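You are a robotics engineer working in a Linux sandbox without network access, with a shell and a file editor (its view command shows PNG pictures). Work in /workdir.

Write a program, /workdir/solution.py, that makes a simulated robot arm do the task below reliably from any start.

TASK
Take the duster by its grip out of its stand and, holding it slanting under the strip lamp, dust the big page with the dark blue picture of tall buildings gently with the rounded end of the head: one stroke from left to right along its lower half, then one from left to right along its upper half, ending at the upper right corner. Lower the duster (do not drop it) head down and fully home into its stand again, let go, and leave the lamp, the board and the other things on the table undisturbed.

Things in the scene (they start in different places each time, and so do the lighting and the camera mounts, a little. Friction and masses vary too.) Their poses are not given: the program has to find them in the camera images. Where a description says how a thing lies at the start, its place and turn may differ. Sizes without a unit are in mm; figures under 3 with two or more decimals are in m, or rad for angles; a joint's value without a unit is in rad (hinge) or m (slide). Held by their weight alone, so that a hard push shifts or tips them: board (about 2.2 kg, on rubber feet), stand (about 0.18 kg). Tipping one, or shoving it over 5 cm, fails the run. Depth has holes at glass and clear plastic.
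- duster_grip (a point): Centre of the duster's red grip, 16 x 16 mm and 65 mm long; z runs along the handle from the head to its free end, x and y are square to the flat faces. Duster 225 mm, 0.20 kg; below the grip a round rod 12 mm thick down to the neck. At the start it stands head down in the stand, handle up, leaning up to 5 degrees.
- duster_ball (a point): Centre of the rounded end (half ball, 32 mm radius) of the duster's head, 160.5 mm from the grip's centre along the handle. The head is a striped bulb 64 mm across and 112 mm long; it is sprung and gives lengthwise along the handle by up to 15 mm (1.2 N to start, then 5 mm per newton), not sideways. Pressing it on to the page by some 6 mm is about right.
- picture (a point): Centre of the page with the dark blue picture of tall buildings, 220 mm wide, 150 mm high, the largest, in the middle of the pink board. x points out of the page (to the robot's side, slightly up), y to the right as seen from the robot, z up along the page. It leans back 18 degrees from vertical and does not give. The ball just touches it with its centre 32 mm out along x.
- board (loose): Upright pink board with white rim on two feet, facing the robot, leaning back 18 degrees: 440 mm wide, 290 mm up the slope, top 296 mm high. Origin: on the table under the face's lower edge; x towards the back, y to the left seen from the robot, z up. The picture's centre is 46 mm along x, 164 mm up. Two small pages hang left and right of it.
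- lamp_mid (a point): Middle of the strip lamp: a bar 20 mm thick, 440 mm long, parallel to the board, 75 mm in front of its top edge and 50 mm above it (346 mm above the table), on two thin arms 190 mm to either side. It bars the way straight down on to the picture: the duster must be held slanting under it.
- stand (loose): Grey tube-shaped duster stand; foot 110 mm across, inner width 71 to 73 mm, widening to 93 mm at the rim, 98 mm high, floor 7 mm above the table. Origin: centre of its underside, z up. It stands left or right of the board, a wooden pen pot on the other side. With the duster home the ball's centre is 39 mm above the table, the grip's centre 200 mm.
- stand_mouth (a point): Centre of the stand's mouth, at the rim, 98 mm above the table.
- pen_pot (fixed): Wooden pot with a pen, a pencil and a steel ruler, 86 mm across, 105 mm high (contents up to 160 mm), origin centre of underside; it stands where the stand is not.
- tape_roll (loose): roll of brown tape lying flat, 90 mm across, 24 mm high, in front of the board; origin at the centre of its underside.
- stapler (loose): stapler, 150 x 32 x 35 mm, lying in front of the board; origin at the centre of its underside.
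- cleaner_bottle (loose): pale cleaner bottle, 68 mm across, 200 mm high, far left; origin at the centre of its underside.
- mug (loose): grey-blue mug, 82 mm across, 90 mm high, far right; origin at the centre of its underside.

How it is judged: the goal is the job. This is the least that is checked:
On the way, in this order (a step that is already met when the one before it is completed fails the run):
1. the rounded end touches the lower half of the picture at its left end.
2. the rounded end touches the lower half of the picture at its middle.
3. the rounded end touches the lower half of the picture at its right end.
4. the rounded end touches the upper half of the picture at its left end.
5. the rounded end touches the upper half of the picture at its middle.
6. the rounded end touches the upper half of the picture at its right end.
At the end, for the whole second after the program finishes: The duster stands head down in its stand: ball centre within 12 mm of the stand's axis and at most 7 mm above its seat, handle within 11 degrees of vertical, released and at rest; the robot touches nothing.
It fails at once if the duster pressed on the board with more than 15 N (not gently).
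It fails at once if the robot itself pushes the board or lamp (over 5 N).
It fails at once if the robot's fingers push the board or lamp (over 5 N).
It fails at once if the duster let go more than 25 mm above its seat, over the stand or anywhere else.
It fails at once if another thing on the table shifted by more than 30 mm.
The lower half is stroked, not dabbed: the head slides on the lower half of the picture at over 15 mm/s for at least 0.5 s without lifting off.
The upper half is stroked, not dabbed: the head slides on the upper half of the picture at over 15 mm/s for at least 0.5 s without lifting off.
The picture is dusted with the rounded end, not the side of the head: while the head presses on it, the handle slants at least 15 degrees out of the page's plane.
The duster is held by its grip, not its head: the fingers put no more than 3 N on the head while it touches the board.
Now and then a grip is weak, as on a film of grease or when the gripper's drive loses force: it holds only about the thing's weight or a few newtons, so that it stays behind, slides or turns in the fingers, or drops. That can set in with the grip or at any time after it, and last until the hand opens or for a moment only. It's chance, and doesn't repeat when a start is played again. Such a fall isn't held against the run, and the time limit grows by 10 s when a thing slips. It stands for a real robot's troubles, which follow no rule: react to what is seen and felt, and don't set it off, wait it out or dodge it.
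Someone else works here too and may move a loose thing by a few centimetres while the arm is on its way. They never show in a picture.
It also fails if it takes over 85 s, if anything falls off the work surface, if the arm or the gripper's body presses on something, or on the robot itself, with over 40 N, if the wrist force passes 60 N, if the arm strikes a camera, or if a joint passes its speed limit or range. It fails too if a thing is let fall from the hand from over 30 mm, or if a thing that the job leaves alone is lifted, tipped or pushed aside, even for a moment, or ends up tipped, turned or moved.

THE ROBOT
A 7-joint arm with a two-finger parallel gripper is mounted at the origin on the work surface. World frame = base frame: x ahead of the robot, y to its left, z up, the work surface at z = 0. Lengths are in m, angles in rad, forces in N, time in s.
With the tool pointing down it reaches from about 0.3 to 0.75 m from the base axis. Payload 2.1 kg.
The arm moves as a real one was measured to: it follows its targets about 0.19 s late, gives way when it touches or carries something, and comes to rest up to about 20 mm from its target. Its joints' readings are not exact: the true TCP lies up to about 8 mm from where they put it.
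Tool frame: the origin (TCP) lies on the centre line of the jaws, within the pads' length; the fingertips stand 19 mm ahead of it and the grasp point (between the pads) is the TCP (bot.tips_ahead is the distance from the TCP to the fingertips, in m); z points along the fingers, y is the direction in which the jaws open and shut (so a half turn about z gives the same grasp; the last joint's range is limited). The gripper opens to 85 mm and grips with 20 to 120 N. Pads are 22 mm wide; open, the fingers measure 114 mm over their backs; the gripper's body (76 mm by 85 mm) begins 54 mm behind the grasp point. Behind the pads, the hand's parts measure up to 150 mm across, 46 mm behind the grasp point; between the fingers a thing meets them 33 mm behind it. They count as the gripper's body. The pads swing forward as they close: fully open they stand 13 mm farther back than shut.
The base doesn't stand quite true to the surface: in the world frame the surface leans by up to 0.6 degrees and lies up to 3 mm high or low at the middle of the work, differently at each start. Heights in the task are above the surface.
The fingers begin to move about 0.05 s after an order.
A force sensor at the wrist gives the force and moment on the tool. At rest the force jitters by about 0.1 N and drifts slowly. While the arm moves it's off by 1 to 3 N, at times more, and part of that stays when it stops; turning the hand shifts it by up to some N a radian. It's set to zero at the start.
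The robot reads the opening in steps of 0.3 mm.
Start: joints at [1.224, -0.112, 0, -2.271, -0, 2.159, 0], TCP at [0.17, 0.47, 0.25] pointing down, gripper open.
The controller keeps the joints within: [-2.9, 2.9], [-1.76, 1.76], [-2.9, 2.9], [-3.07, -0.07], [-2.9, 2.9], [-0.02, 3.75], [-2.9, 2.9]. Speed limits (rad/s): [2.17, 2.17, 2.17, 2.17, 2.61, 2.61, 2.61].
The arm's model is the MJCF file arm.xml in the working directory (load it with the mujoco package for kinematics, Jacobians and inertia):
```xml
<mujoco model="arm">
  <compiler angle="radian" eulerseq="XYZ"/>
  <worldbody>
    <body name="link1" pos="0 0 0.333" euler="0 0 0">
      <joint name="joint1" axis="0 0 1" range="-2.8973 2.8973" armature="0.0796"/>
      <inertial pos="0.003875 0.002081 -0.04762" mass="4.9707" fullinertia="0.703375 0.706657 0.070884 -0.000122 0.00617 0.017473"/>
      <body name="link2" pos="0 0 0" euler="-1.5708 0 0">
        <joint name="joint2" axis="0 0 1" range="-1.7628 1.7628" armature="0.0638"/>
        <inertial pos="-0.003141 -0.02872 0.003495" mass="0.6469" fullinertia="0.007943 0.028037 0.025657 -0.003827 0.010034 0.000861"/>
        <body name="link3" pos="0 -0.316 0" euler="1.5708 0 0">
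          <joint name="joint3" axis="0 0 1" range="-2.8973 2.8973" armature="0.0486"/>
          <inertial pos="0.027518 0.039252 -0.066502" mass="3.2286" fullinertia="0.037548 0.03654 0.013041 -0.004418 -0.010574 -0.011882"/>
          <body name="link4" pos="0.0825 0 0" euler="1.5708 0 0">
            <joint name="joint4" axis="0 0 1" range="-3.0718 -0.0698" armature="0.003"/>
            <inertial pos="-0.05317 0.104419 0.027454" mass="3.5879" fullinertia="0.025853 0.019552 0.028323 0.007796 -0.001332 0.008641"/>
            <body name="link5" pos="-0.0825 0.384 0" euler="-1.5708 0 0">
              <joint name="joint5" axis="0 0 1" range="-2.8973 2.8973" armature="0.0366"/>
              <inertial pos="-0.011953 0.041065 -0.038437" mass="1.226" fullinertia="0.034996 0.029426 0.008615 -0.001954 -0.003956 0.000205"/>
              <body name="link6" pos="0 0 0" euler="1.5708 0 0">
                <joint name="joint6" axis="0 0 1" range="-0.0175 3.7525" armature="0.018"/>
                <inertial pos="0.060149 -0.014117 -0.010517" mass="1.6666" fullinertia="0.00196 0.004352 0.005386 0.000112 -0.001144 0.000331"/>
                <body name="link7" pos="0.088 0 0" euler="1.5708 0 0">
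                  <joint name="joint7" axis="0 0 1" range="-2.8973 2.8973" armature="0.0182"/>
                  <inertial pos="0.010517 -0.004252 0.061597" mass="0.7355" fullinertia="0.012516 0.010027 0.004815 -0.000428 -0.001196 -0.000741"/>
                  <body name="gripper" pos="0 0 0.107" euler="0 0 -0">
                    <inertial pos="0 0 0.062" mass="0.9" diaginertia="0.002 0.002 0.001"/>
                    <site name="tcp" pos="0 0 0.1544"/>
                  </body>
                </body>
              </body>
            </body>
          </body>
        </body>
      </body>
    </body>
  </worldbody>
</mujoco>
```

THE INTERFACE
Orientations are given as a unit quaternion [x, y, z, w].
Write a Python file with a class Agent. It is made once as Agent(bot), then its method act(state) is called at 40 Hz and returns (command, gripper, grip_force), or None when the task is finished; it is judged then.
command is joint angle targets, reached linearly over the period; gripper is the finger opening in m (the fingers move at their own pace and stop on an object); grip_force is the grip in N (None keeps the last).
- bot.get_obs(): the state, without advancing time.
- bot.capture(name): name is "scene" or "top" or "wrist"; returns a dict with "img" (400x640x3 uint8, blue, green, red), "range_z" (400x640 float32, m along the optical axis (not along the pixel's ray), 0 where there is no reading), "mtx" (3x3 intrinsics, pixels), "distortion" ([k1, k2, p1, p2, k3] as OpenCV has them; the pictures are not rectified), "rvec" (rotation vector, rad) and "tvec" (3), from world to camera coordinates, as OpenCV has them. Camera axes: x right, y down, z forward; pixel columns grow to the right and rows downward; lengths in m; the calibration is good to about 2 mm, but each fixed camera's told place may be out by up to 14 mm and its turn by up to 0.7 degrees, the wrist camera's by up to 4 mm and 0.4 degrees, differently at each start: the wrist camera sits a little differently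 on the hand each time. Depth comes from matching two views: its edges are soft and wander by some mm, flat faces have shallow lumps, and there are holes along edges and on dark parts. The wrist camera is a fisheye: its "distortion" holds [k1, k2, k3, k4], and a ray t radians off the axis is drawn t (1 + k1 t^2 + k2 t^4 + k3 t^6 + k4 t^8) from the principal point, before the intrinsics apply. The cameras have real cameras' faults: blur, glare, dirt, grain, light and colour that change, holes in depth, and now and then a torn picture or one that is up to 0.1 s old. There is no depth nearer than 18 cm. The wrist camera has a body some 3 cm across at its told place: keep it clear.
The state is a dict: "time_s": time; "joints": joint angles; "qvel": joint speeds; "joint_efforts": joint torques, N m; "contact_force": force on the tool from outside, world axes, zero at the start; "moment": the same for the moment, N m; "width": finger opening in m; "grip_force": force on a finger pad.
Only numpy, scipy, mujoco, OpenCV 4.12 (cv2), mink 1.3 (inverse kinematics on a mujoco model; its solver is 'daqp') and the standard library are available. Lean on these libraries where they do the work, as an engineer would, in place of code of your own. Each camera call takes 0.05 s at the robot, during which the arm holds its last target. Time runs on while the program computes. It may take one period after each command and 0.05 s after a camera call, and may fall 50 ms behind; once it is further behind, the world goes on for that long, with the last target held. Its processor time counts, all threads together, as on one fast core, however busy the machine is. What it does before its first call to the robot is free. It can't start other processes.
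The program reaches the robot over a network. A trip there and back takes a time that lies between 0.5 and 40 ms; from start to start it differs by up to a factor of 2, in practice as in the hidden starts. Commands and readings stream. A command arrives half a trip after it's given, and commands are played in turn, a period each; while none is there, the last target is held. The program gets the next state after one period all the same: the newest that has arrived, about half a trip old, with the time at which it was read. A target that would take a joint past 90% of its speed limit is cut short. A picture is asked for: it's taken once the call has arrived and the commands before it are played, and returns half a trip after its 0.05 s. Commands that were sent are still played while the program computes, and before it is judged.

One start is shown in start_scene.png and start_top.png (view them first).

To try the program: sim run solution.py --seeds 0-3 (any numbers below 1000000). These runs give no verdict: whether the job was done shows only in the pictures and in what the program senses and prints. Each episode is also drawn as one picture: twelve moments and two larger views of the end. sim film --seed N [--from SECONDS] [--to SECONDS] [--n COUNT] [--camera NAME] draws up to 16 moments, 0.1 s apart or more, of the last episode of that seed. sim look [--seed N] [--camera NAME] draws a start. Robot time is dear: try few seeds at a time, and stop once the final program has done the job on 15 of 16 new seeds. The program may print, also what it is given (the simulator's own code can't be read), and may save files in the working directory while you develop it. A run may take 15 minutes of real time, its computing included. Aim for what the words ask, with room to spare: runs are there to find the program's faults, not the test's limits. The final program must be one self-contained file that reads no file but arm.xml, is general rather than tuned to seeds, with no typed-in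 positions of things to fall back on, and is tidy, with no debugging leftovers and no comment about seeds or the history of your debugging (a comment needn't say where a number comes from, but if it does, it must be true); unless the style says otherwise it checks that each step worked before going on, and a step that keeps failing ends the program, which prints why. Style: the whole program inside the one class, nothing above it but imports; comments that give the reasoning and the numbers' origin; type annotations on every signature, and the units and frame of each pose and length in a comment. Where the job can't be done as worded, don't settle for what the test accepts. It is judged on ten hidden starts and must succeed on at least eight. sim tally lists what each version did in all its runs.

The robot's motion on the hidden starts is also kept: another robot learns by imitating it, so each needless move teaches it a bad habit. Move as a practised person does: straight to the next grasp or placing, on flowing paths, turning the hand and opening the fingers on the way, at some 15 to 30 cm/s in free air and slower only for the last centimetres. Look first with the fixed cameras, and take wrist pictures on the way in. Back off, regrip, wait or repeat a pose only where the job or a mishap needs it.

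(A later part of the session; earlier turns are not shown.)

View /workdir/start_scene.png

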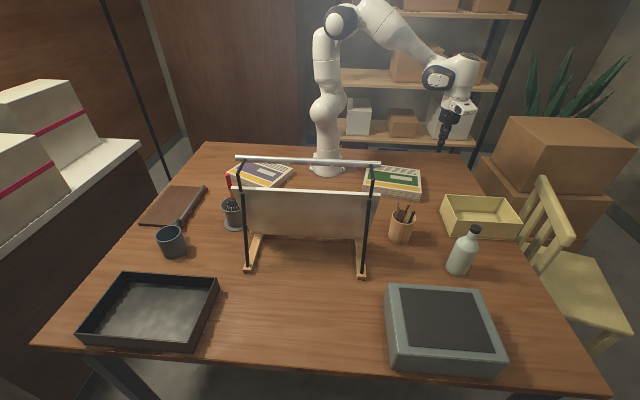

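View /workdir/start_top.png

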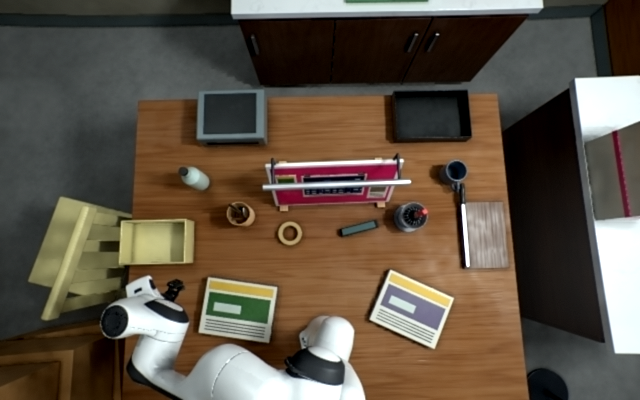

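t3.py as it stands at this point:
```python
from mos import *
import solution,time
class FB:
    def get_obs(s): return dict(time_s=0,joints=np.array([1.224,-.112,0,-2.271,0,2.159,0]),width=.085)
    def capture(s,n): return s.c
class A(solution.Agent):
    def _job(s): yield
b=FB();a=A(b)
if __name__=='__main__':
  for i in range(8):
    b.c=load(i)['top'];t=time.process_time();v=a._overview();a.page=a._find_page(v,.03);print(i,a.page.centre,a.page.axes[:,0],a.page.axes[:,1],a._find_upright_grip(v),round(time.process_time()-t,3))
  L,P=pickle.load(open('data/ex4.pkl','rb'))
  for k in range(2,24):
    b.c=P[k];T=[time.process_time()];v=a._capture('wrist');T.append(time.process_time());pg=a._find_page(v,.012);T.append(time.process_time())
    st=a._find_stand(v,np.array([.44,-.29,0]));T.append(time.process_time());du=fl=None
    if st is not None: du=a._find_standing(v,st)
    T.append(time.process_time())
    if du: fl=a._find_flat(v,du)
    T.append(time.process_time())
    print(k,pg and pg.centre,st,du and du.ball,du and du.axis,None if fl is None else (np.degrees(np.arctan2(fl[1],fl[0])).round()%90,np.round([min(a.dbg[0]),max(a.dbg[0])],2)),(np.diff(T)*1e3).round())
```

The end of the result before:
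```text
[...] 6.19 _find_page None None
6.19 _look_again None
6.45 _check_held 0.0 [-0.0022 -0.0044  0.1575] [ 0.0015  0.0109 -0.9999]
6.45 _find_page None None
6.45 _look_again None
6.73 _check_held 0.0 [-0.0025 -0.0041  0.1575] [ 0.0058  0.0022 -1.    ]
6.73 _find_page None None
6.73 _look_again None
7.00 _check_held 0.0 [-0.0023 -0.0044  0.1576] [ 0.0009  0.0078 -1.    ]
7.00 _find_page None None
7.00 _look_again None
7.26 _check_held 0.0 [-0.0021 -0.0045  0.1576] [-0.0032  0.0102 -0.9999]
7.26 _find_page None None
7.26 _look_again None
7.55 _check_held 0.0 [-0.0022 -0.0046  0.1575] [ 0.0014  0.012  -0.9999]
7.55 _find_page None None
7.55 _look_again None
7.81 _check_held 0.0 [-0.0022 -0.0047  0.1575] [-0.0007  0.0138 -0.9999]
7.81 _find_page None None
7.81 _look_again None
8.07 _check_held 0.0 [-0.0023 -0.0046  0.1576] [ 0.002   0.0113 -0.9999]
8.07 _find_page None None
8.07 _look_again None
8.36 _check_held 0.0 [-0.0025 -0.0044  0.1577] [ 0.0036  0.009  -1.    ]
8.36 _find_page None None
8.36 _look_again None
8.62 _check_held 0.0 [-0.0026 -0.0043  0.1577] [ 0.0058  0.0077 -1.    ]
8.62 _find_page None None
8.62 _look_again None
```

View /workdir/m.png

```bash
cd /workdir && cat t7.py; python - <<'E'
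from t3 import *
L,P,ev=run(105)
c=[c for t,n,c in P if n=='top'][0];b.c=c;v=a._overview('top');a.page=a._find_page(v,.03)
print(a.page)
level=np.abs(v.points[...,2]-.1995)<.045
level&=a._near(v.points,np.zeros(2),.85)&(v.points[...,0]>.2)
red=a._redness(v.image)
im=v.image.copy();im2=im.copy();im2[level&(red>.12)]=(0,255,0)
z=np.nan_to_num(v.points[...,2]);zz=cv2.applyColorMap((z.clip(0,.4)*600).astype('u1'),2)
w=np.s_[130:290,150:370]
cv2.imwrite('m2.png',cv2.resize(np.hstack([im[w],im2[w],zz[w]]),None,fx=3,fy=3,interpolation=0))
p=v.points[level&(red>.12)];r=red[level&(red>.12)]
for x,y in zip(p,r): print(x,round(float(y),2),((x-a.page.centre)@a.page.axes).round(3))
E
```

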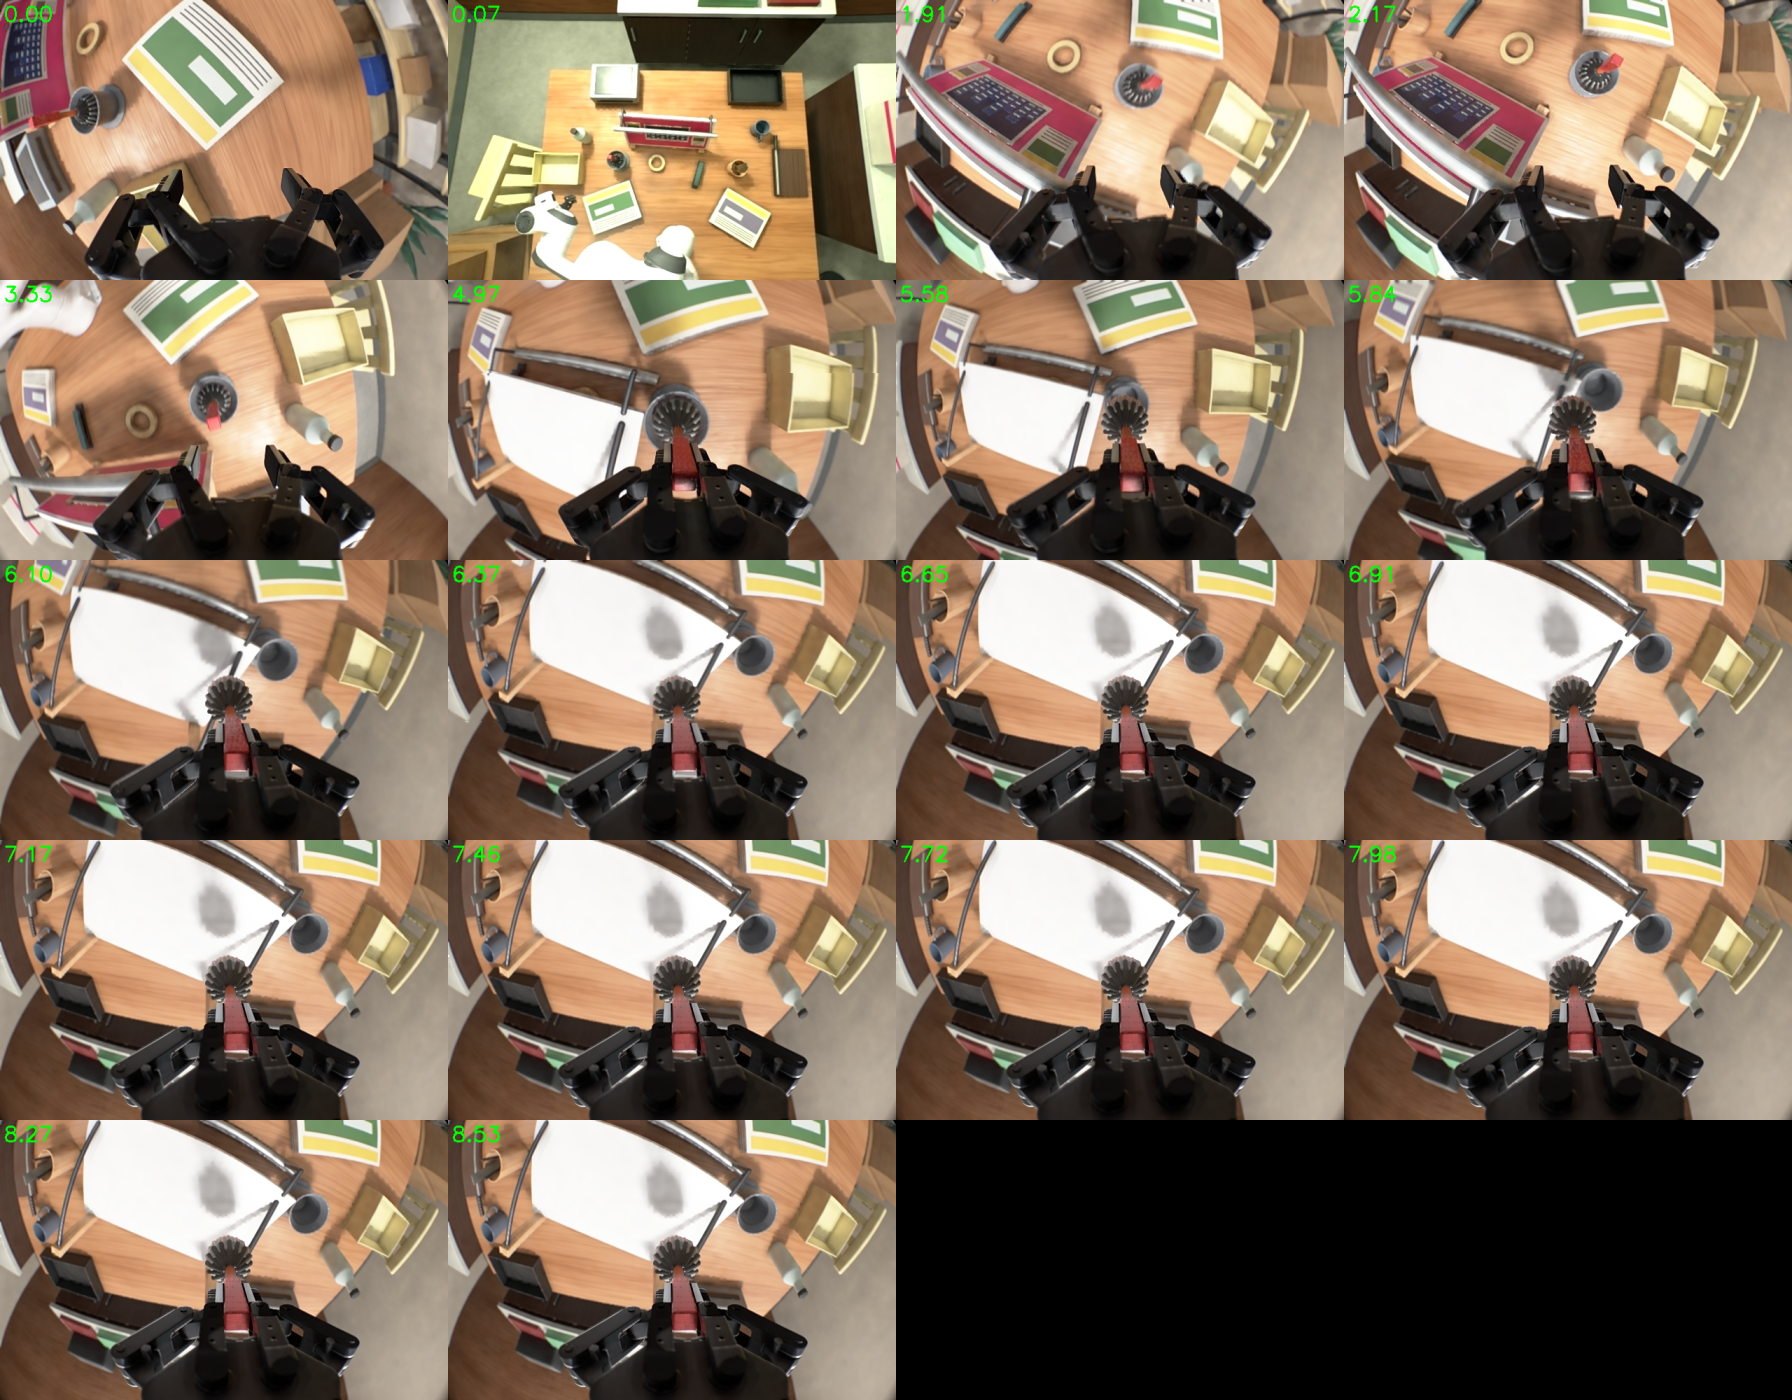

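```text
from t3 import *
for i in range(8):
    D=load(i);b.c=D['top'];v=a._overview('top');a.page=a._find_page(v,.03);g=a._find_grip(v);b.c=D['scene'];print(i,g,a._find_grip(a._overview('scene')))
L,P,ev=pickle.load(open('data/r6.pkl','rb'))
for t,n,c in P:
    if t>10 and n=='wrist':
        b.c=c;v=a._capture('wrist');T=time.process_time();print(round(t,2),a._find_lying(v),round(time.process_time()-T,2))
Page(centre=array([0.5563, 0.0618, 0.1785]), axes=array([[-0.947 , -0.0673,  0.314 ],
       [ 0.0653, -0.9977, -0.0171],
       [ 0.3144,  0.0043,  0.9493]]))
[0.5987 0.231  0.2423] 0.4 [-0.009 -0.171  0.071]
[0.5983 0.2274 0.244 ] 0.38 [-0.008 -0.168  0.072]
[0.5982 0.2174 0.2444] 0.37 [-0.009 -0.158  0.073]
[0.5952 0.2539 0.2425] 0.3 [-0.004 -0.194  0.07 ]
[0.595  0.2372 0.2435] 0.26 [-0.005 -0.177  0.071]
[0.5956 0.2344 0.2409] 0.24 [-0.006 -0.175  0.069]
[0.5969 0.232  0.2359] 0.24 [-0.009 -0.172  0.064]
[0.596  0.2281 0.2395] 0.23 [-0.008 -0.168  0.068]
[0.5965 0.2251 0.2378] 0.21 [-0.009 -0.165  0.066]
[0.5959 0.2214 0.2399] 0.24 [-0.008 -0.162  0.068]
[0.5949 0.2042 0.2443] 0.33 [-0.007 -0.144  0.072]
[0.5917 0.2603 0.2428] 0.25 [-0.    -0.2    0.069]
[0.5919 0.2572 0.2418] 0.22 [-0.001 -0.197  0.068]
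[0.5922 0.2541 0.241 ] 0.16 [-0.002 -0.194  0.067]
[0.5916 0.2503 0.2433] 0.16 [-0.001 -0.19   0.069]
[0.5925 0.2477 0.2398] 0.14 [-0.003 -0.188  0.066]
[0.5919 0.2076 0.2428] 0.13 [-0.004 -0.148  0.07 ]
[0.5919 0.1977 0.243 ] 0.19 [-0.005 -0.138  0.07 ]
[0.5923 0.1881 0.2414] 0.3 [-0.006 -0.128  0.069]
[0.5893 0.261  0.2387] 0.2 [ 0.001 -0.201  0.064]
[0.5897 0.258  0.2373] 0.19 [-0.    -0.198  0.063]
[0.5899 0.2548 0.2366] 0.12 [-0.001 -0.195  0.062]
[0.5882 0.1876 0.2443] 0.17 [-0.001 -0.127  0.07 ]
[0.5885 0.1844 0.2432] 0.27 [-0.002 -0.124  0.069]
[0.5886 0.1812 0.2428] 0.38 [-0.003 -0.121  0.069]
[0.5882 0.1777 0.2445] 0.4 [-0.002 -0.117  0.071]
[0.5886 0.1746 0.2429] 0.4 [-0.003 -0.114  0.069]
[0.5882 0.1711 0.2445] 0.39 [-0.002 -0.111  0.071]
[0.589  0.2635 0.2263] 0.14 [-0.003 -0.203  0.052]
[0.5877 0.2591 0.2315] 0.16 [-0.    -0.199  0.057]
[0.5875 0.1857 0.2334] 0.16 [-0.004 -0.125  0.06 ]
[0.5863 0.1817 0.2385] 0.3 [-0.002 -0.121  0.064]
[0.5865 0.1785 0.2379] 0.4 [-0.002 -0.118  0.064]
[0.586  0.175  0.2396] 0.39 [-0.002 -0.115  0.065]
[0.5855 0.1714 0.242 ] 0.38 [-0.001 -0.111  0.068]
[0.5861 0.1684 0.2394] 0.37 [-0.002 -0.108  0.065]
[0.5861 0.1651 0.2396] 0.32 [-0.002 -0.105  0.066]
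[0.5868 0.1621 0.2369] 0.37 [-0.004 -0.102  0.063]
[0.5852 0.1581 0.2435] 0.32 [-0.001 -0.098  0.069]
[0.5851 0.1547 0.2441] 0.32 [-0.001 -0.094  0.07 ]
[0.5859 0.1518 0.2407] 0.31 [-0.003 -0.092  0.067]
[0.5854 0.1417 0.2429] 0.35 [-0.002 -0.081  0.069]
[0.5859 0.2603 0.2247] 0.12 [-0.001 -0.2    0.05 ]
[0.5846 0.1826 0.2317] 0.25 [-0.002 -0.122  0.057]
[0.5849 0.1794 0.2303] 0.36 [-0.003 -0.119  0.056]
[0.5843 0.1758 0.233 ] 0.39 [-0.002 -0.115  0.059]
[0.585  0.1728 0.2301] 0.38 [-0.004 -0.112  0.056]
[0.5836 0.1688 0.2357] 0.31 [-0.001 -0.108  0.061]
[0.5837 0.1655 0.2357] 0.22 [-0.001 -0.105  0.061]
[0.5826 0.1617 0.24  ] 0.21 [ 0.001 -0.101  0.065]
[0.5833 0.1587 0.2373] 0.17 [-0.001 -0.098  0.063]
[0.583  0.1552 0.2388] 0.14 [-0.    -0.095  0.064]
[0.5825 0.1518 0.2406] 0.14 [ 0.001 -0.091  0.066]
[0.5821 0.1482 0.2427] 0.13 [ 0.001 -0.088  0.068]
[0.5819 0.1416 0.2433] 0.21 [ 0.001 -0.081  0.068]
[0.5818 0.1383 0.2438] 0.22 [ 0.001 -0.078  0.069]
[0.5829 0.1354 0.2395] 0.24 [-0.001 -0.075  0.065]
[0.5823 0.1319 0.2421] 0.27 [-0.    -0.071  0.067]
[0.5823 0.1287 0.2419] 0.25 [-0.    -0.068  0.067]
[0.582  0.1219 0.2436] 0.3 [ 0.    -0.061  0.069]
[0.5826 0.1189 0.2411] 0.32 [-0.001 -0.058  0.067]
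[0.5822 0.1122 0.2426] 0.3 [-0.001 -0.052  0.068]
[0.5821 0.1023 0.2433] 0.34 [-0.001 -0.042  0.069]
[0.5825 0.0959 0.2418] 0.41 [-0.003 -0.035  0.068]
[0.5819 0.0924 0.2445] 0.42 [-0.001 -0.032  0.07 ]
[0.5825 0.0893 0.2417] 0.42 [-0.003 -0.029  0.068]
[0.582  0.0859 0.2443] 0.43 [-0.002 -0.025  0.07 ]
[0.5838 0.083  0.2369] 0.41 [-0.006 -0.023  0.064]
[0.5822 0.0794 0.2433] 0.42 [-0.003 -0.019  0.069]
[0.5833 0.0698 0.2392] 0.42 [-0.006 -0.009  0.066]
[0.5827 0.0664 0.2415] 0.44 [-0.005 -0.006  0.068]
[0.5823 0.0631 0.2432] 0.43 [-0.004 -0.003  0.07 ]
[0.5835 0.0567 0.2385] 0.43 [-0.007  0.004  0.066]
[0.5826 0.0533 0.2424] 0.43 [-0.005  0.007  0.069]
[0.5832 0.0501 0.2399] 0.44 [-0.007  0.01   0.067]
[0.5823 0.0467 0.2438] 0.44 [-0.005  0.014  0.07 ]
[0.5827 0.0402 0.2422] 0.44 [-0.006  0.02   0.069]
[0.5824 0.0336 0.2433] 0.44 [-0.006  0.027  0.07 ]
[0.5824 0.0271 0.2437] 0.44 [-0.006  0.033  0.071]
[0.5831 0.1836 0.2233] 0.2 [-0.003 -0.123  0.049]
[0.5825 0.1799 0.2262] 0.32 [-0.002 -0.119  0.051]
[0.5833 0.1771 0.2227] 0.36 [-0.004 -0.117  0.048]
[0.5823 0.1732 0.227 ] 0.35 [-0.002 -0.113  0.052]
[0.5819 0.1696 0.2289] 0.25 [-0.001 -0.109  0.054]
[0.582  0.1663 0.2285] 0.14 [-0.002 -0.106  0.054]
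[0.5807 0.1359 0.2345] 0.13 [-0.001 -0.075  0.06 ]
[0.5802 0.1324 0.2366] 0.13 [ 0.    -0.072  0.061]
[0.5803 0.1291 0.2362] 0.14 [-0.    -0.069  0.061]
[0.5802 0.1258 0.2366] 0.17 [-0.    -0.065  0.062]
[0.5794 0.1222 0.2401] 0.16 [ 0.001 -0.062  0.065]
[0.5813 0.1196 0.2323] 0.16 [-0.003 -0.059  0.058]
[0.5808 0.1161 0.2342] 0.13 [-0.002 -0.056  0.06 ]
[0.58   0.1125 0.2379] 0.15 [-0.    -0.052  0.063]
[0.5806 0.1094 0.2354] 0.15 [-0.002 -0.049  0.061]
[0.5799 0.1059 0.2383] 0.15 [-0.001 -0.045  0.063]
[0.579  0.1023 0.2424] 0.16 [ 0.001 -0.042  0.067]
[0.5799 0.0993 0.2385] 0.2 [-0.001 -0.039  0.064]
[0.5803 0.0962 0.2367] 0.21 [-0.002 -0.036  0.062]
[0.58   0.0928 0.2381] 0.2 [-0.002 -0.032  0.063]
[0.5793 0.0893 0.2412] 0.21 [-0.    -0.029  0.066]
[0.5804 0.0863 0.2365] 0.25 [-0.003 -0.026  0.062]
[0.5812 0.0832 0.2334] 0.27 [-0.005 -0.023  0.06 ]
[0.58   0.0796 0.2384] 0.28 [-0.002 -0.019  0.064]
[0.5807 0.0765 0.2357] 0.27 [-0.004 -0.016  0.062]
[0.5804 0.0731 0.2368] 0.29 [-0.004 -0.013  0.063]
[0.5812 0.07   0.2337] 0.28 [-0.006 -0.01   0.06 ]
[0.5808 0.0666 0.2353] 0.3 [-0.005 -0.006  0.061]
[0.5809 0.0633 0.2351] 0.3 [-0.005 -0.003  0.061]
[0.5805 0.06   0.237 ] 0.3 [-0.005  0.     0.063]
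[0.5807 0.0567 0.236 ] 0.31 [-0.005  0.004  0.062]
[0.5812 0.0535 0.2341] 0.35 [-0.007  0.007  0.061]
[0.5813 0.0502 0.2337] 0.37 [-0.007  0.01   0.06 ]
[0.5802 0.0468 0.2381] 0.4 [-0.005  0.014  0.064]
[0.5794 0.0435 0.2418] 0.41 [-0.003  0.017  0.068]
[0.5803 0.037  0.2381] 0.42 [-0.006  0.023  0.065]
[0.5789 0.0336 0.2439] 0.42 [-0.003  0.027  0.07 ]
[0.5789 0.0304 0.2439] 0.41 [-0.003  0.03   0.07 ]
[0.5797 0.0271 0.2408] 0.43 [-0.005  0.033  0.067]
[0.5792 0.0238 0.2429] 0.43 [-0.004  0.037  0.069]
[0.5801 0.0205 0.2392] 0.44 [-0.006  0.04   0.066]
[0.579  0.0075 0.2443] 0.41 [-0.004  0.053  0.07 ]
[0.58   0.1837 0.222 ] 0.14 [-0.001 -0.123  0.047]
[0.5809 0.1809 0.2183] 0.25 [-0.003 -0.12   0.043]
[0.5806 0.1774 0.2196] 0.31 [-0.003 -0.117  0.045]
[0.5811 0.1743 0.2179] 0.29 [-0.004 -0.114  0.043]
[0.5795 0.1701 0.2245] 0.21 [-0.    -0.109  0.049]
[0.579  0.0834 0.2285] 0.12 [-0.004 -0.023  0.054]
[0.5792 0.0801 0.2275] 0.13 [-0.005 -0.02   0.053]
[0.579  0.0768 0.2283] 0.12 [-0.005 -0.016  0.054]
[0.5782 0.0733 0.2318] 0.14 [-0.003 -0.013  0.057]
[0.5789 0.0701 0.2293] 0.14 [-0.005 -0.01   0.055]
[0.5787 0.0668 0.23  ] 0.15 [-0.005 -0.006  0.056]
[0.5788 0.0635 0.2298] 0.15 [-0.005 -0.003  0.056]
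[0.5788 0.0602 0.2296] 0.15 [-0.005  0.     0.056]
[0.5788 0.0569 0.2296] 0.17 [-0.006  0.004  0.056]
[0.578  0.0535 0.2333] 0.19 [-0.004  0.007  0.059]
[0.578  0.0502 0.2335] 0.21 [-0.004  0.01   0.059]
[0.5776 0.0468 0.2352] 0.22 [-0.003  0.014  0.061]
[0.5779 0.0436 0.2339] 0.22 [-0.004  0.017  0.06 ]
[0.5768 0.0402 0.2387] 0.25 [-0.002  0.02   0.064]
[0.5771 0.0369 0.2374] 0.29 [-0.003  0.024  0.063]
[0.5772 0.0337 0.2371] 0.32 [-0.003  0.027  0.063]
[0.5774 0.0304 0.2362] 0.35 [-0.004  0.03   0.062]
[0.5779 0.0271 0.2344] 0.33 [-0.005  0.033  0.06 ]
[0.5767 0.0238 0.2395] 0.31 [-0.003  0.037  0.065]
[0.5772 0.0205 0.2375] 0.3 [-0.004  0.04   0.063]
[0.5764 0.0173 0.2408] 0.31 [-0.002  0.043  0.066]
[0.576  0.0107 0.2427] 0.32 [-0.002  0.05   0.068]
[0.5769 0.0074 0.239 ] 0.36 [-0.004  0.053  0.065]
[0.5771 0.0041 0.2382] 0.37 [-0.005  0.056  0.064]
[0.5758 0.0009 0.2437] 0.4 [-0.002  0.06   0.069]
[ 0.5767 -0.0024  0.2398] 0.4 [-0.004  0.063  0.066]
[ 0.577  -0.0057  0.2386] 0.41 [-0.005  0.066  0.065]
[ 0.5758 -0.0088  0.244 ] 0.4 [-0.002  0.069  0.07 ]
[ 0.576  -0.0154  0.2431] 0.41 [-0.003  0.076  0.069]
[0.5759 0.1799 0.2253] 0.17 [ 0.004 -0.119  0.049]
[0.5766 0.1769 0.2224] 0.2 [ 0.002 -0.116  0.046]
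[0.5767 0.1737 0.2218] 0.22 [ 0.002 -0.113  0.046]
[0.5776 0.1708 0.2183] 0.16 [-0.001 -0.11   0.043]
[0.5752 0.037  0.2309] 0.14 [-0.003  0.024  0.056]
[0.574  0.0337 0.2362] 0.16 [-0.     0.027  0.061]
[0.5744 0.0304 0.2348] 0.16 [-0.001  0.03   0.06 ]
[0.5756 0.0271 0.2297] 0.17 [-0.004  0.034  0.055]
[0.5743 0.0238 0.2352] 0.16 [-0.002  0.037  0.06 ]
[0.5753 0.0205 0.2309] 0.14 [-0.004  0.04   0.056]
[0.5735 0.0172 0.2389] 0.15 [-0.     0.044  0.063]
[0.5732 0.014  0.24  ] 0.15 [0.    0.047 0.065]
[0.5729 0.0107 0.2414] 0.15 [0.001 0.05  0.066]
[0.5741 0.0074 0.2365] 0.15 [-0.002  0.053  0.062]
[0.5731 0.0042 0.2408] 0.18 [-0.     0.057  0.065]
[0.5735 0.0009 0.239 ] 0.2 [-0.001  0.06   0.064]
[ 0.5739 -0.0024  0.2377] 0.19 [-0.002  0.063  0.063]
[ 0.5727 -0.0056  0.2429] 0.23 [0.    0.066 0.067]
[ 0.574 -0.009  0.237] 0.26 [-0.003  0.07   0.062]
[ 0.5724 -0.0121  0.2443] 0.29 [0.001 0.073 0.069]
[ 0.5724 -0.0154  0.2443] 0.29 [0.    0.076 0.069]
[ 0.5724 -0.0186  0.2442] 0.28 [0.    0.079 0.069]
[ 0.5727 -0.0219  0.2431] 0.29 [-0.001  0.083  0.068]
[ 0.5727 -0.0252  0.2431] 0.31 [-0.001  0.086  0.068]
[ 0.5738 -0.0286  0.2387] 0.28 [-0.003  0.089  0.064]
[ 0.5736 -0.0319  0.2395] 0.26 [-0.003  0.093  0.065]
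[ 0.5733 -0.0547  0.2414] 0.42 [-0.004  0.115  0.067]
[ 0.5727 -0.0578  0.2441] 0.42 [-0.003  0.119  0.069]
[0.5685 0.1708 0.2429] 0.13 [ 0.016 -0.109  0.063]
[ 0.5705 -0.0123  0.238 ] 0.16 [0.    0.073 0.062]
[ 0.5713 -0.0157  0.2345] 0.15 [-0.002  0.077  0.059]
[ 0.5697 -0.0187  0.2417] 0.16 [0.002 0.08  0.066]
[ 0.5707 -0.0221  0.2374] 0.12 [-0.001  0.083  0.062]
[ 0.5702 -0.0253  0.2396] 0.14 [0.    0.086 0.064]
[ 0.5693 -0.0382  0.2436] 0.14 [0.002 0.099 0.068]
[ 0.5711 -0.0419  0.2358] 0.18 [-0.003  0.103  0.061]
[ 0.5703 -0.045   0.2397] 0.22 [-0.001  0.106  0.064]
[ 0.5692 -0.0479  0.2444] 0.26 [0.001 0.109 0.068]
[ 0.5719 -0.052   0.2328] 0.35 [-0.005  0.113  0.058]
[ 0.5708 -0.0549  0.2377] 0.42 [-0.003  0.116  0.063]
[ 0.5704 -0.0581  0.2395] 0.43 [-0.002  0.119  0.064]
[ 0.5705 -0.0614  0.2389] 0.43 [-0.003  0.122  0.064]
[ 0.5703 -0.0646  0.24  ] 0.42 [-0.002  0.125  0.065]
[ 0.5703 -0.0711  0.2402] 0.43 [-0.003  0.132  0.065]
[ 0.5696 -0.0937  0.2437] 0.45 [-0.002  0.155  0.069]
[ 0.5696 -0.1132  0.2444] 0.46 [-0.003  0.174  0.07 ]
[ 0.5697 -0.1198  0.2438] 0.45 [-0.004  0.181  0.069]
[ 0.5701 -0.1233  0.2424] 0.45 [-0.005  0.184  0.068]
[ 0.5692 -0.0488  0.2298] 0.15 [-0.003  0.11   0.055]
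[ 0.57   -0.0524  0.226 ] 0.27 [-0.006  0.113  0.051]
[ 0.5697 -0.0556  0.2276] 0.39 [-0.005  0.116  0.053]
[ 0.5688 -0.0586  0.2317] 0.44 [-0.003  0.12   0.056]
[ 0.5685 -0.0618  0.233 ] 0.44 [-0.002  0.123  0.058]
[ 0.5691 -0.0653  0.2307] 0.43 [-0.004  0.126  0.056]
[ 0.5681 -0.0682  0.2352] 0.44 [-0.002  0.129  0.06 ]
[ 0.5679 -0.0714  0.2361] 0.44 [-0.002  0.132  0.061]
[ 0.5678 -0.0747  0.2363] 0.45 [-0.002  0.136  0.061]
[ 0.5675 -0.0778  0.2381] 0.44 [-0.001  0.139  0.062]
[ 0.5673 -0.081   0.2388] 0.45 [-0.001  0.142  0.063]
[ 0.5671 -0.0842  0.2398] 0.44 [-0.     0.145  0.064]
[ 0.568  -0.0878  0.2361] 0.44 [-0.003  0.149  0.061]
[ 0.5666 -0.0938  0.2423] 0.45 [0.    0.155 0.066]
[ 0.5672 -0.0973  0.2396] 0.44 [-0.002  0.158  0.064]
[ 0.5678 -0.1009  0.237 ] 0.44 [-0.003  0.162  0.062]
[ 0.5672 -0.1039  0.24  ] 0.44 [-0.002  0.165  0.065]
[ 0.5679 -0.1075  0.237 ] 0.44 [-0.004  0.168  0.062]
[ 0.5677 -0.1106  0.238 ] 0.44 [-0.003  0.172  0.063]
[ 0.5677 -0.1139  0.238 ] 0.44 [-0.004  0.175  0.063]
[ 0.5676 -0.1172  0.2384] 0.43 [-0.004  0.178  0.063]
[ 0.5671 -0.1201  0.2407] 0.44 [-0.003  0.181  0.066]
[ 0.5676 -0.1237  0.2387] 0.45 [-0.004  0.185  0.064]
[ 0.567  -0.1266  0.2413] 0.44 [-0.003  0.188  0.066]
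[ 0.5664 -0.1295  0.244 ] 0.43 [-0.001  0.191  0.069]
[ 0.5666 -0.049   0.2263] 0.13 [-0.002  0.11   0.05 ]
[ 0.5669 -0.0524  0.2249] 0.28 [-0.003  0.113  0.049]
[ 0.5671 -0.0558  0.2243] 0.42 [-0.003  0.117  0.049]
[ 0.5665 -0.0589  0.2268] 0.43 [-0.002  0.12   0.051]
[ 0.5666 -0.0622  0.2266] 0.45 [-0.003  0.123  0.051]
[ 0.5662 -0.0654  0.2282] 0.44 [-0.002  0.127  0.052]
[ 0.5661 -0.0687  0.2291] 0.45 [-0.002  0.13   0.053]
[ 0.5652 -0.0716  0.233 ] 0.44 [0.    0.133 0.057]
[ 0.5648 -0.0748  0.2348] 0.44 [0.001 0.136 0.058]
[ 0.5653 -0.0783  0.2326] 0.45 [-0.001  0.139  0.057]
[ 0.5653 -0.0816  0.2326] 0.46 [-0.001  0.143  0.057]
[ 0.5654 -0.0848  0.2326] 0.45 [-0.001  0.146  0.057]
[ 0.565  -0.088   0.2342] 0.44 [-0.001  0.149  0.058]
[ 0.5651 -0.0913  0.234 ] 0.44 [-0.001  0.152  0.058]
[ 0.5646 -0.0944  0.2361] 0.45 [0.    0.156 0.06 ]
[ 0.5657 -0.0981  0.2316] 0.45 [-0.003  0.159  0.056]
[ 0.5655 -0.1013  0.2324] 0.45 [-0.002  0.162  0.057]
[ 0.565  -0.1044  0.2347] 0.46 [-0.001  0.165  0.059]
[ 0.5658 -0.1081  0.2312] 0.46 [-0.004  0.169  0.056]
[ 0.5648 -0.1108  0.2359] 0.45 [-0.001  0.172  0.06 ]
[ 0.5659 -0.1147  0.231 ] 0.46 [-0.004  0.176  0.056]
[ 0.5661 -0.1181  0.23  ] 0.44 [-0.005  0.179  0.055]
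[ 0.5652 -0.1209  0.2341] 0.44 [-0.003  0.182  0.059]
[ 0.5646 -0.1238  0.2372] 0.44 [-0.001  0.185  0.061]
[ 0.5642 -0.1269  0.2387] 0.43 [-0.001  0.188  0.063]
[ 0.5645 -0.1303  0.2376] 0.43 [-0.002  0.191  0.062]
[ 0.5651 -0.134   0.2348] 0.41 [-0.003  0.195  0.06 ]
[ 0.565  -0.0528  0.2182] 0.27 [-0.003  0.114  0.042]
[ 0.5646 -0.056   0.2202] 0.39 [-0.002  0.117  0.044]
[ 0.5644 -0.0593  0.2212] 0.46 [-0.002  0.12   0.045]
[ 0.5642 -0.0625  0.2221] 0.46 [-0.002  0.124  0.046]
[ 0.5637 -0.0657  0.2245] 0.46 [-0.001  0.127  0.048]
[ 0.5637 -0.069   0.2247] 0.46 [-0.001  0.13   0.048]
[ 0.562  -0.0717  0.2325] 0.45 [0.003 0.133 0.055]
[ 0.563  -0.0753  0.228 ] 0.46 [0.    0.137 0.051]
[ 0.5623 -0.0784  0.2309] 0.48 [0.002 0.14  0.054]
[ 0.5632 -0.082   0.227 ] 0.47 [-0.001  0.143  0.051]
[ 0.5626 -0.0851  0.2297] 0.48 [0.001 0.146 0.053]
[ 0.5627 -0.0884  0.2295] 0.46 [0.    0.15  0.053]
[ 0.5636 -0.0921  0.2254] 0.46 [-0.002  0.153  0.049]
[ 0.5621 -0.0947  0.2322] 0.46 [0.001 0.156 0.055]
[ 0.563  -0.0984  0.2285] 0.44 [-0.001  0.16   0.052]
[ 0.5639 -0.1021  0.2246] 0.47 [-0.003  0.163  0.049]
[ 0.5641 -0.1056  0.2234] 0.47 [-0.004  0.167  0.048]
[ 0.5632 -0.1084  0.2277] 0.47 [-0.002  0.17   0.052]
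[ 0.5628 -0.1115  0.2294] 0.46 [-0.001  0.173  0.053]
[ 0.5628 -0.1148  0.2296] 0.48 [-0.002  0.176  0.054]
[ 0.5636 -0.1185  0.2261] 0.46 [-0.004  0.18   0.051]
[ 0.5637 -0.1219  0.2257] 0.45 [-0.004  0.183  0.05 ]
[ 0.5631 -0.1248  0.2288] 0.45 [-0.003  0.186  0.053]
[ 0.5629 -0.128   0.2296] 0.43 [-0.003  0.189  0.054]
[ 0.5636 -0.1317  0.2266] 0.43 [-0.004  0.193  0.051]
[ 0.5617 -0.1339  0.235 ] 0.4 [-0.     0.195  0.059]
[ 0.5621 -0.1374  0.2337] 0.38 [-0.001  0.199  0.058]
[ 0.5619 -0.0529  0.2167] 0.19 [-0.001  0.114  0.04 ]
[ 0.561  -0.0559  0.221 ] 0.32 [0.001 0.117 0.044]
[ 0.5623 -0.0597  0.2153] 0.39 [-0.002  0.121  0.039]
[ 0.5622 -0.063   0.2155] 0.42 [-0.002  0.124  0.039]
[ 0.5622 -0.0663  0.2157] 0.42 [-0.002  0.128  0.039]
[ 0.5615 -0.0694  0.2188] 0.45 [-0.001  0.131  0.042]
[ 0.5622 -0.073   0.2161] 0.44 [-0.003  0.134  0.04 ]
[ 0.5608 -0.0757  0.2225] 0.45 [0.001 0.137 0.045]
[ 0.5609 -0.0791  0.2219] 0.46 [0.    0.14  0.045]
[ 0.5598 -0.082   0.2272] 0.47 [0.003 0.143 0.05 ]
[ 0.5602 -0.0855  0.2252] 0.48 [0.001 0.147 0.048]
[ 0.56   -0.0886  0.2266] 0.46 [0.002 0.15  0.049]
[ 0.5608 -0.0923  0.2227] 0.45 [-0.     0.154  0.046]
[ 0.5607 -0.0956  0.2234] 0.45 [-0.     0.157  0.047]
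[ 0.5618 -0.0994  0.2185] 0.46 [-0.003  0.161  0.042]
[ 0.5612 -0.1025  0.2211] 0.45 [-0.002  0.164  0.045]
[ 0.561  -0.1057  0.222 ] 0.45 [-0.002  0.167  0.046]
[ 0.5612 -0.1091  0.2214] 0.46 [-0.002  0.17   0.045]
[ 0.5616 -0.1126  0.2195] 0.46 [-0.004  0.174  0.044]
[ 0.5618 -0.116   0.2189] 0.47 [-0.004  0.177  0.043]
[ 0.5619 -0.1194  0.2187] 0.47 [-0.004  0.181  0.043]
[ 0.561  -0.1222  0.2226] 0.45 [-0.003  0.184  0.046]
[ 0.5613 -0.1257  0.2212] 0.45 [-0.004  0.187  0.045]
[ 0.5615 -0.1292  0.2204] 0.44 [-0.004  0.19   0.045]
[ 0.5616 -0.1325  0.2204] 0.43 [-0.004  0.194  0.045]
[ 0.5608 -0.1353  0.2241] 0.41 [-0.003  0.197  0.048]
[ 0.5593 -0.1377  0.2307] 0.37 [0.001 0.199 0.054]
[ 0.5563 -0.0522  0.2269] 0.15 [0.008 0.114 0.048]
[ 0.5559 -0.0554  0.2288] 0.25 [0.009 0.117 0.05 ]
[ 0.5564 -0.0588  0.2267] 0.32 [0.007 0.121 0.048]
[ 0.5568 -0.0623  0.2249] 0.39 [0.006 0.124 0.046]
[ 0.5565 -0.0655  0.2265] 0.4 [0.007 0.127 0.048]
[ 0.5566 -0.0688  0.2261] 0.41 [0.006 0.131 0.047]
[ 0.5569 -0.0722  0.2245] 0.4 [0.005 0.134 0.046]
[ 0.5576 -0.0758  0.2215] 0.42 [0.003 0.137 0.044]
[ 0.5578 -0.0792  0.2208] 0.42 [0.003 0.141 0.043]
[ 0.5592 -0.0831  0.2145] 0.44 [-0.001  0.145  0.037]
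[ 0.5583 -0.086   0.2186] 0.44 [0.001 0.148 0.041]
[ 0.56   -0.0901  0.2105] 0.44 [-0.003  0.151  0.034]
[ 0.558  -0.0925  0.2201] 0.42 [0.001 0.154 0.043]
[ 0.5581 -0.0959  0.2195] 0.44 [0.001 0.157 0.042]
[ 0.5591 -0.0997  0.2152] 0.42 [-0.002  0.161  0.038]
[ 0.5587 -0.1029  0.217 ] 0.41 [-0.001  0.164  0.04 ]
[ 0.5584 -0.106   0.2187] 0.43 [-0.     0.167  0.042]
[ 0.5575 -0.1089  0.2226] 0.44 [0.002 0.17  0.045]
[ 0.5585 -0.1127  0.2181] 0.43 [-0.001  0.174  0.041]
[ 0.5579 -0.1157  0.2212] 0.43 [0.    0.177 0.044]
[ 0.558  -0.1191  0.2206] 0.43 [-0.     0.181  0.044]
[ 0.5581 -0.1225  0.2202] 0.43 [-0.001  0.184  0.043]
[ 0.5581 -0.1257  0.2206] 0.43 [-0.001  0.187  0.044]
[ 0.559  -0.1296  0.2165] 0.43 [-0.003  0.191  0.04 ]
[ 0.5591 -0.133   0.2161] 0.41 [-0.004  0.194  0.04 ]
[ 0.5592 -0.1364  0.2155] 0.41 [-0.004  0.198  0.039]
[ 0.5576 -0.1387  0.2231] 0.38 [-0.     0.2    0.046]
[ 0.5531 -0.0786  0.227 ] 0.32 [0.009 0.141 0.047]
[ 0.5537 -0.0821  0.2243] 0.35 [0.008 0.144 0.045]
[ 0.5551 -0.0861  0.2176] 0.36 [0.004 0.148 0.039]
[ 0.5551 -0.0894  0.2176] 0.37 [0.004 0.151 0.039]
[ 0.5543 -0.0924  0.2215] 0.38 [0.005 0.154 0.043]
[ 0.5537 -0.0987  0.2246] 0.42 [0.007 0.161 0.046]
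[ 0.5527 -0.1015  0.2295] 0.42 [0.009 0.163 0.05 ]
[ 0.552  -0.1208  0.233 ] 0.42 [0.009 0.183 0.053]
[ 0.5538 -0.1251  0.2249] 0.44 [0.005 0.187 0.046]
[ 0.5547 -0.129   0.2206] 0.44 [0.002 0.191 0.043]
[ 0.5556 -0.1329  0.2163] 0.41 [-0.     0.194  0.039]
[ 0.5553 -0.136   0.2179] 0.38 [0.    0.198 0.04 ]
[ 0.5548 -0.139   0.2204] 0.28 [0.002 0.201 0.043]
[ 0.547  -0.136   0.2416] 0.19 [0.016 0.198 0.06 ]
[0.5588 0.2583 0.1581] 0.12 [ 0.004 -0.196 -0.022]
[0.5575 0.2536 0.1647] 0.14 [ 0.007 -0.191 -0.016]
[0.5564 0.249  0.1704] 0.14 [ 0.01  -0.187 -0.011]
[0.5542 0.2436 0.181 ] 0.14 [ 0.015 -0.181 -0.001]
[0.5548 0.2371 0.1784] 0.14 [ 0.013 -0.175 -0.004]
[0.555  0.2339 0.1772] 0.13 [ 0.012 -0.172 -0.005]
[0.556  0.2307 0.155 ] 0.26 [ 0.004 -0.169 -0.025]
[0.5556 0.2268 0.157 ] 0.26 [ 0.005 -0.165 -0.023]
[0.5514 0.2198 0.1782] 0.24 [ 0.015 -0.157 -0.005]
[0.5469 0.2128 0.2005] 0.23 [ 0.026 -0.15   0.015]
[0.5445 0.2008 0.2124] 0.16 [ 0.031 -0.138  0.026]
[0.5406 0.1879 0.232 ] 0.14 [ 0.04  -0.125  0.044]
[0.5398 0.184  0.2363] 0.14 [ 0.042 -0.121  0.048]
[0.5396 0.1806 0.2371] 0.13 [ 0.042 -0.117  0.048]
[0.5409 0.1782 0.2308] 0.15 [ 0.039 -0.115  0.043]
[0.5415 0.1753 0.228 ] 0.16 [ 0.037 -0.112  0.04 ]
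[0.5428 0.1728 0.2216] 0.16 [ 0.034 -0.11   0.035]
[0.5524 0.2199 0.1554] 0.36 [ 0.007 -0.158 -0.026]
[0.5518 0.2159 0.1587] 0.34 [ 0.008 -0.154 -0.023]
[0.5516 0.2122 0.1599] 0.32 [ 0.008 -0.15  -0.022]
[0.5525 0.2094 0.1552] 0.29 [ 0.006 -0.147 -0.026]
[0.5515 0.2052 0.1603] 0.29 [ 0.008 -0.143 -0.021]
[0.5497 0.2003 0.1697] 0.29 [ 0.013 -0.138 -0.013]
[0.548  0.1956 0.1783] 0.28 [ 0.017 -0.133 -0.005]
[0.547  0.1914 0.1834] 0.3 [ 0.019 -0.129 -0.001]
[0.5462 0.1874 0.1873] 0.29 [ 0.021 -0.125  0.003]
[0.5469 0.1845 0.1839] 0.3 [ 0.019 -0.122  0.   ]
[0.5482 0.1819 0.1773] 0.29 [ 0.015 -0.119 -0.006]
[0.5483 0.1785 0.1769] 0.27 [ 0.015 -0.116 -0.006]
[0.5502 0.1763 0.1674] 0.24 [ 0.01  -0.114 -0.014]
[0.5512 0.1734 0.1627] 0.16 [ 0.007 -0.111 -0.019]
[ 0.5275 -0.0503  0.201 ] 0.19 [0.027 0.114 0.014]
[0.4286 0.3267 0.2236] 0.12 [ 0.152 -0.255 -0.002]
[0.429  0.3244 0.2198] 0.14 [ 0.151 -0.253 -0.005]
[0.4308 0.3254 0.2029] 0.15 [ 0.144 -0.254 -0.021]
[0.4253 0.3265 0.2235] 0.13 [ 0.155 -0.255 -0.003]
[0.4251 0.3228 0.2253] 0.14 [ 0.156 -0.251 -0.001]
[0.4256 0.3206 0.2213] 0.16 [ 0.154 -0.249 -0.005]
[0.4271 0.321  0.2067] 0.21 [ 0.148 -0.25  -0.018]
[0.4284 0.3209 0.1937] 0.25 [ 0.143 -0.25  -0.03 ]
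[0.4226 0.3279 0.2179] 0.12 [ 0.156 -0.256 -0.009]
[0.4218 0.3225 0.2257] 0.13 [ 0.159 -0.251 -0.002]
[0.4226 0.3211 0.2185] 0.14 [ 0.156 -0.25  -0.008]
[0.4231 0.3191 0.2135] 0.2 [ 0.154 -0.248 -0.013]
[0.4242 0.3187 0.2019] 0.22 [ 0.149 -0.247 -0.024]
[0.4257 0.3189 0.1876] 0.21 [ 0.143 -0.248 -0.037]
[0.4273 0.3195 0.1714] 0.18 [ 0.137 -0.248 -0.052]
[0.4203 0.327  0.208 ] 0.13 [ 0.155 -0.255 -0.019]
[0.4203 0.3237 0.2078] 0.14 [ 0.155 -0.252 -0.019]
[0.4207 0.3215 0.2034] 0.16 [ 0.153 -0.25  -0.023]
[0.4218 0.3209 0.1928] 0.16 [ 0.149 -0.249 -0.033]
[0.4222 0.3185 0.1888] 0.16 [ 0.147 -0.247 -0.037]
[0.4234 0.3181 0.1766] 0.13 [ 0.142 -0.247 -0.048]
```

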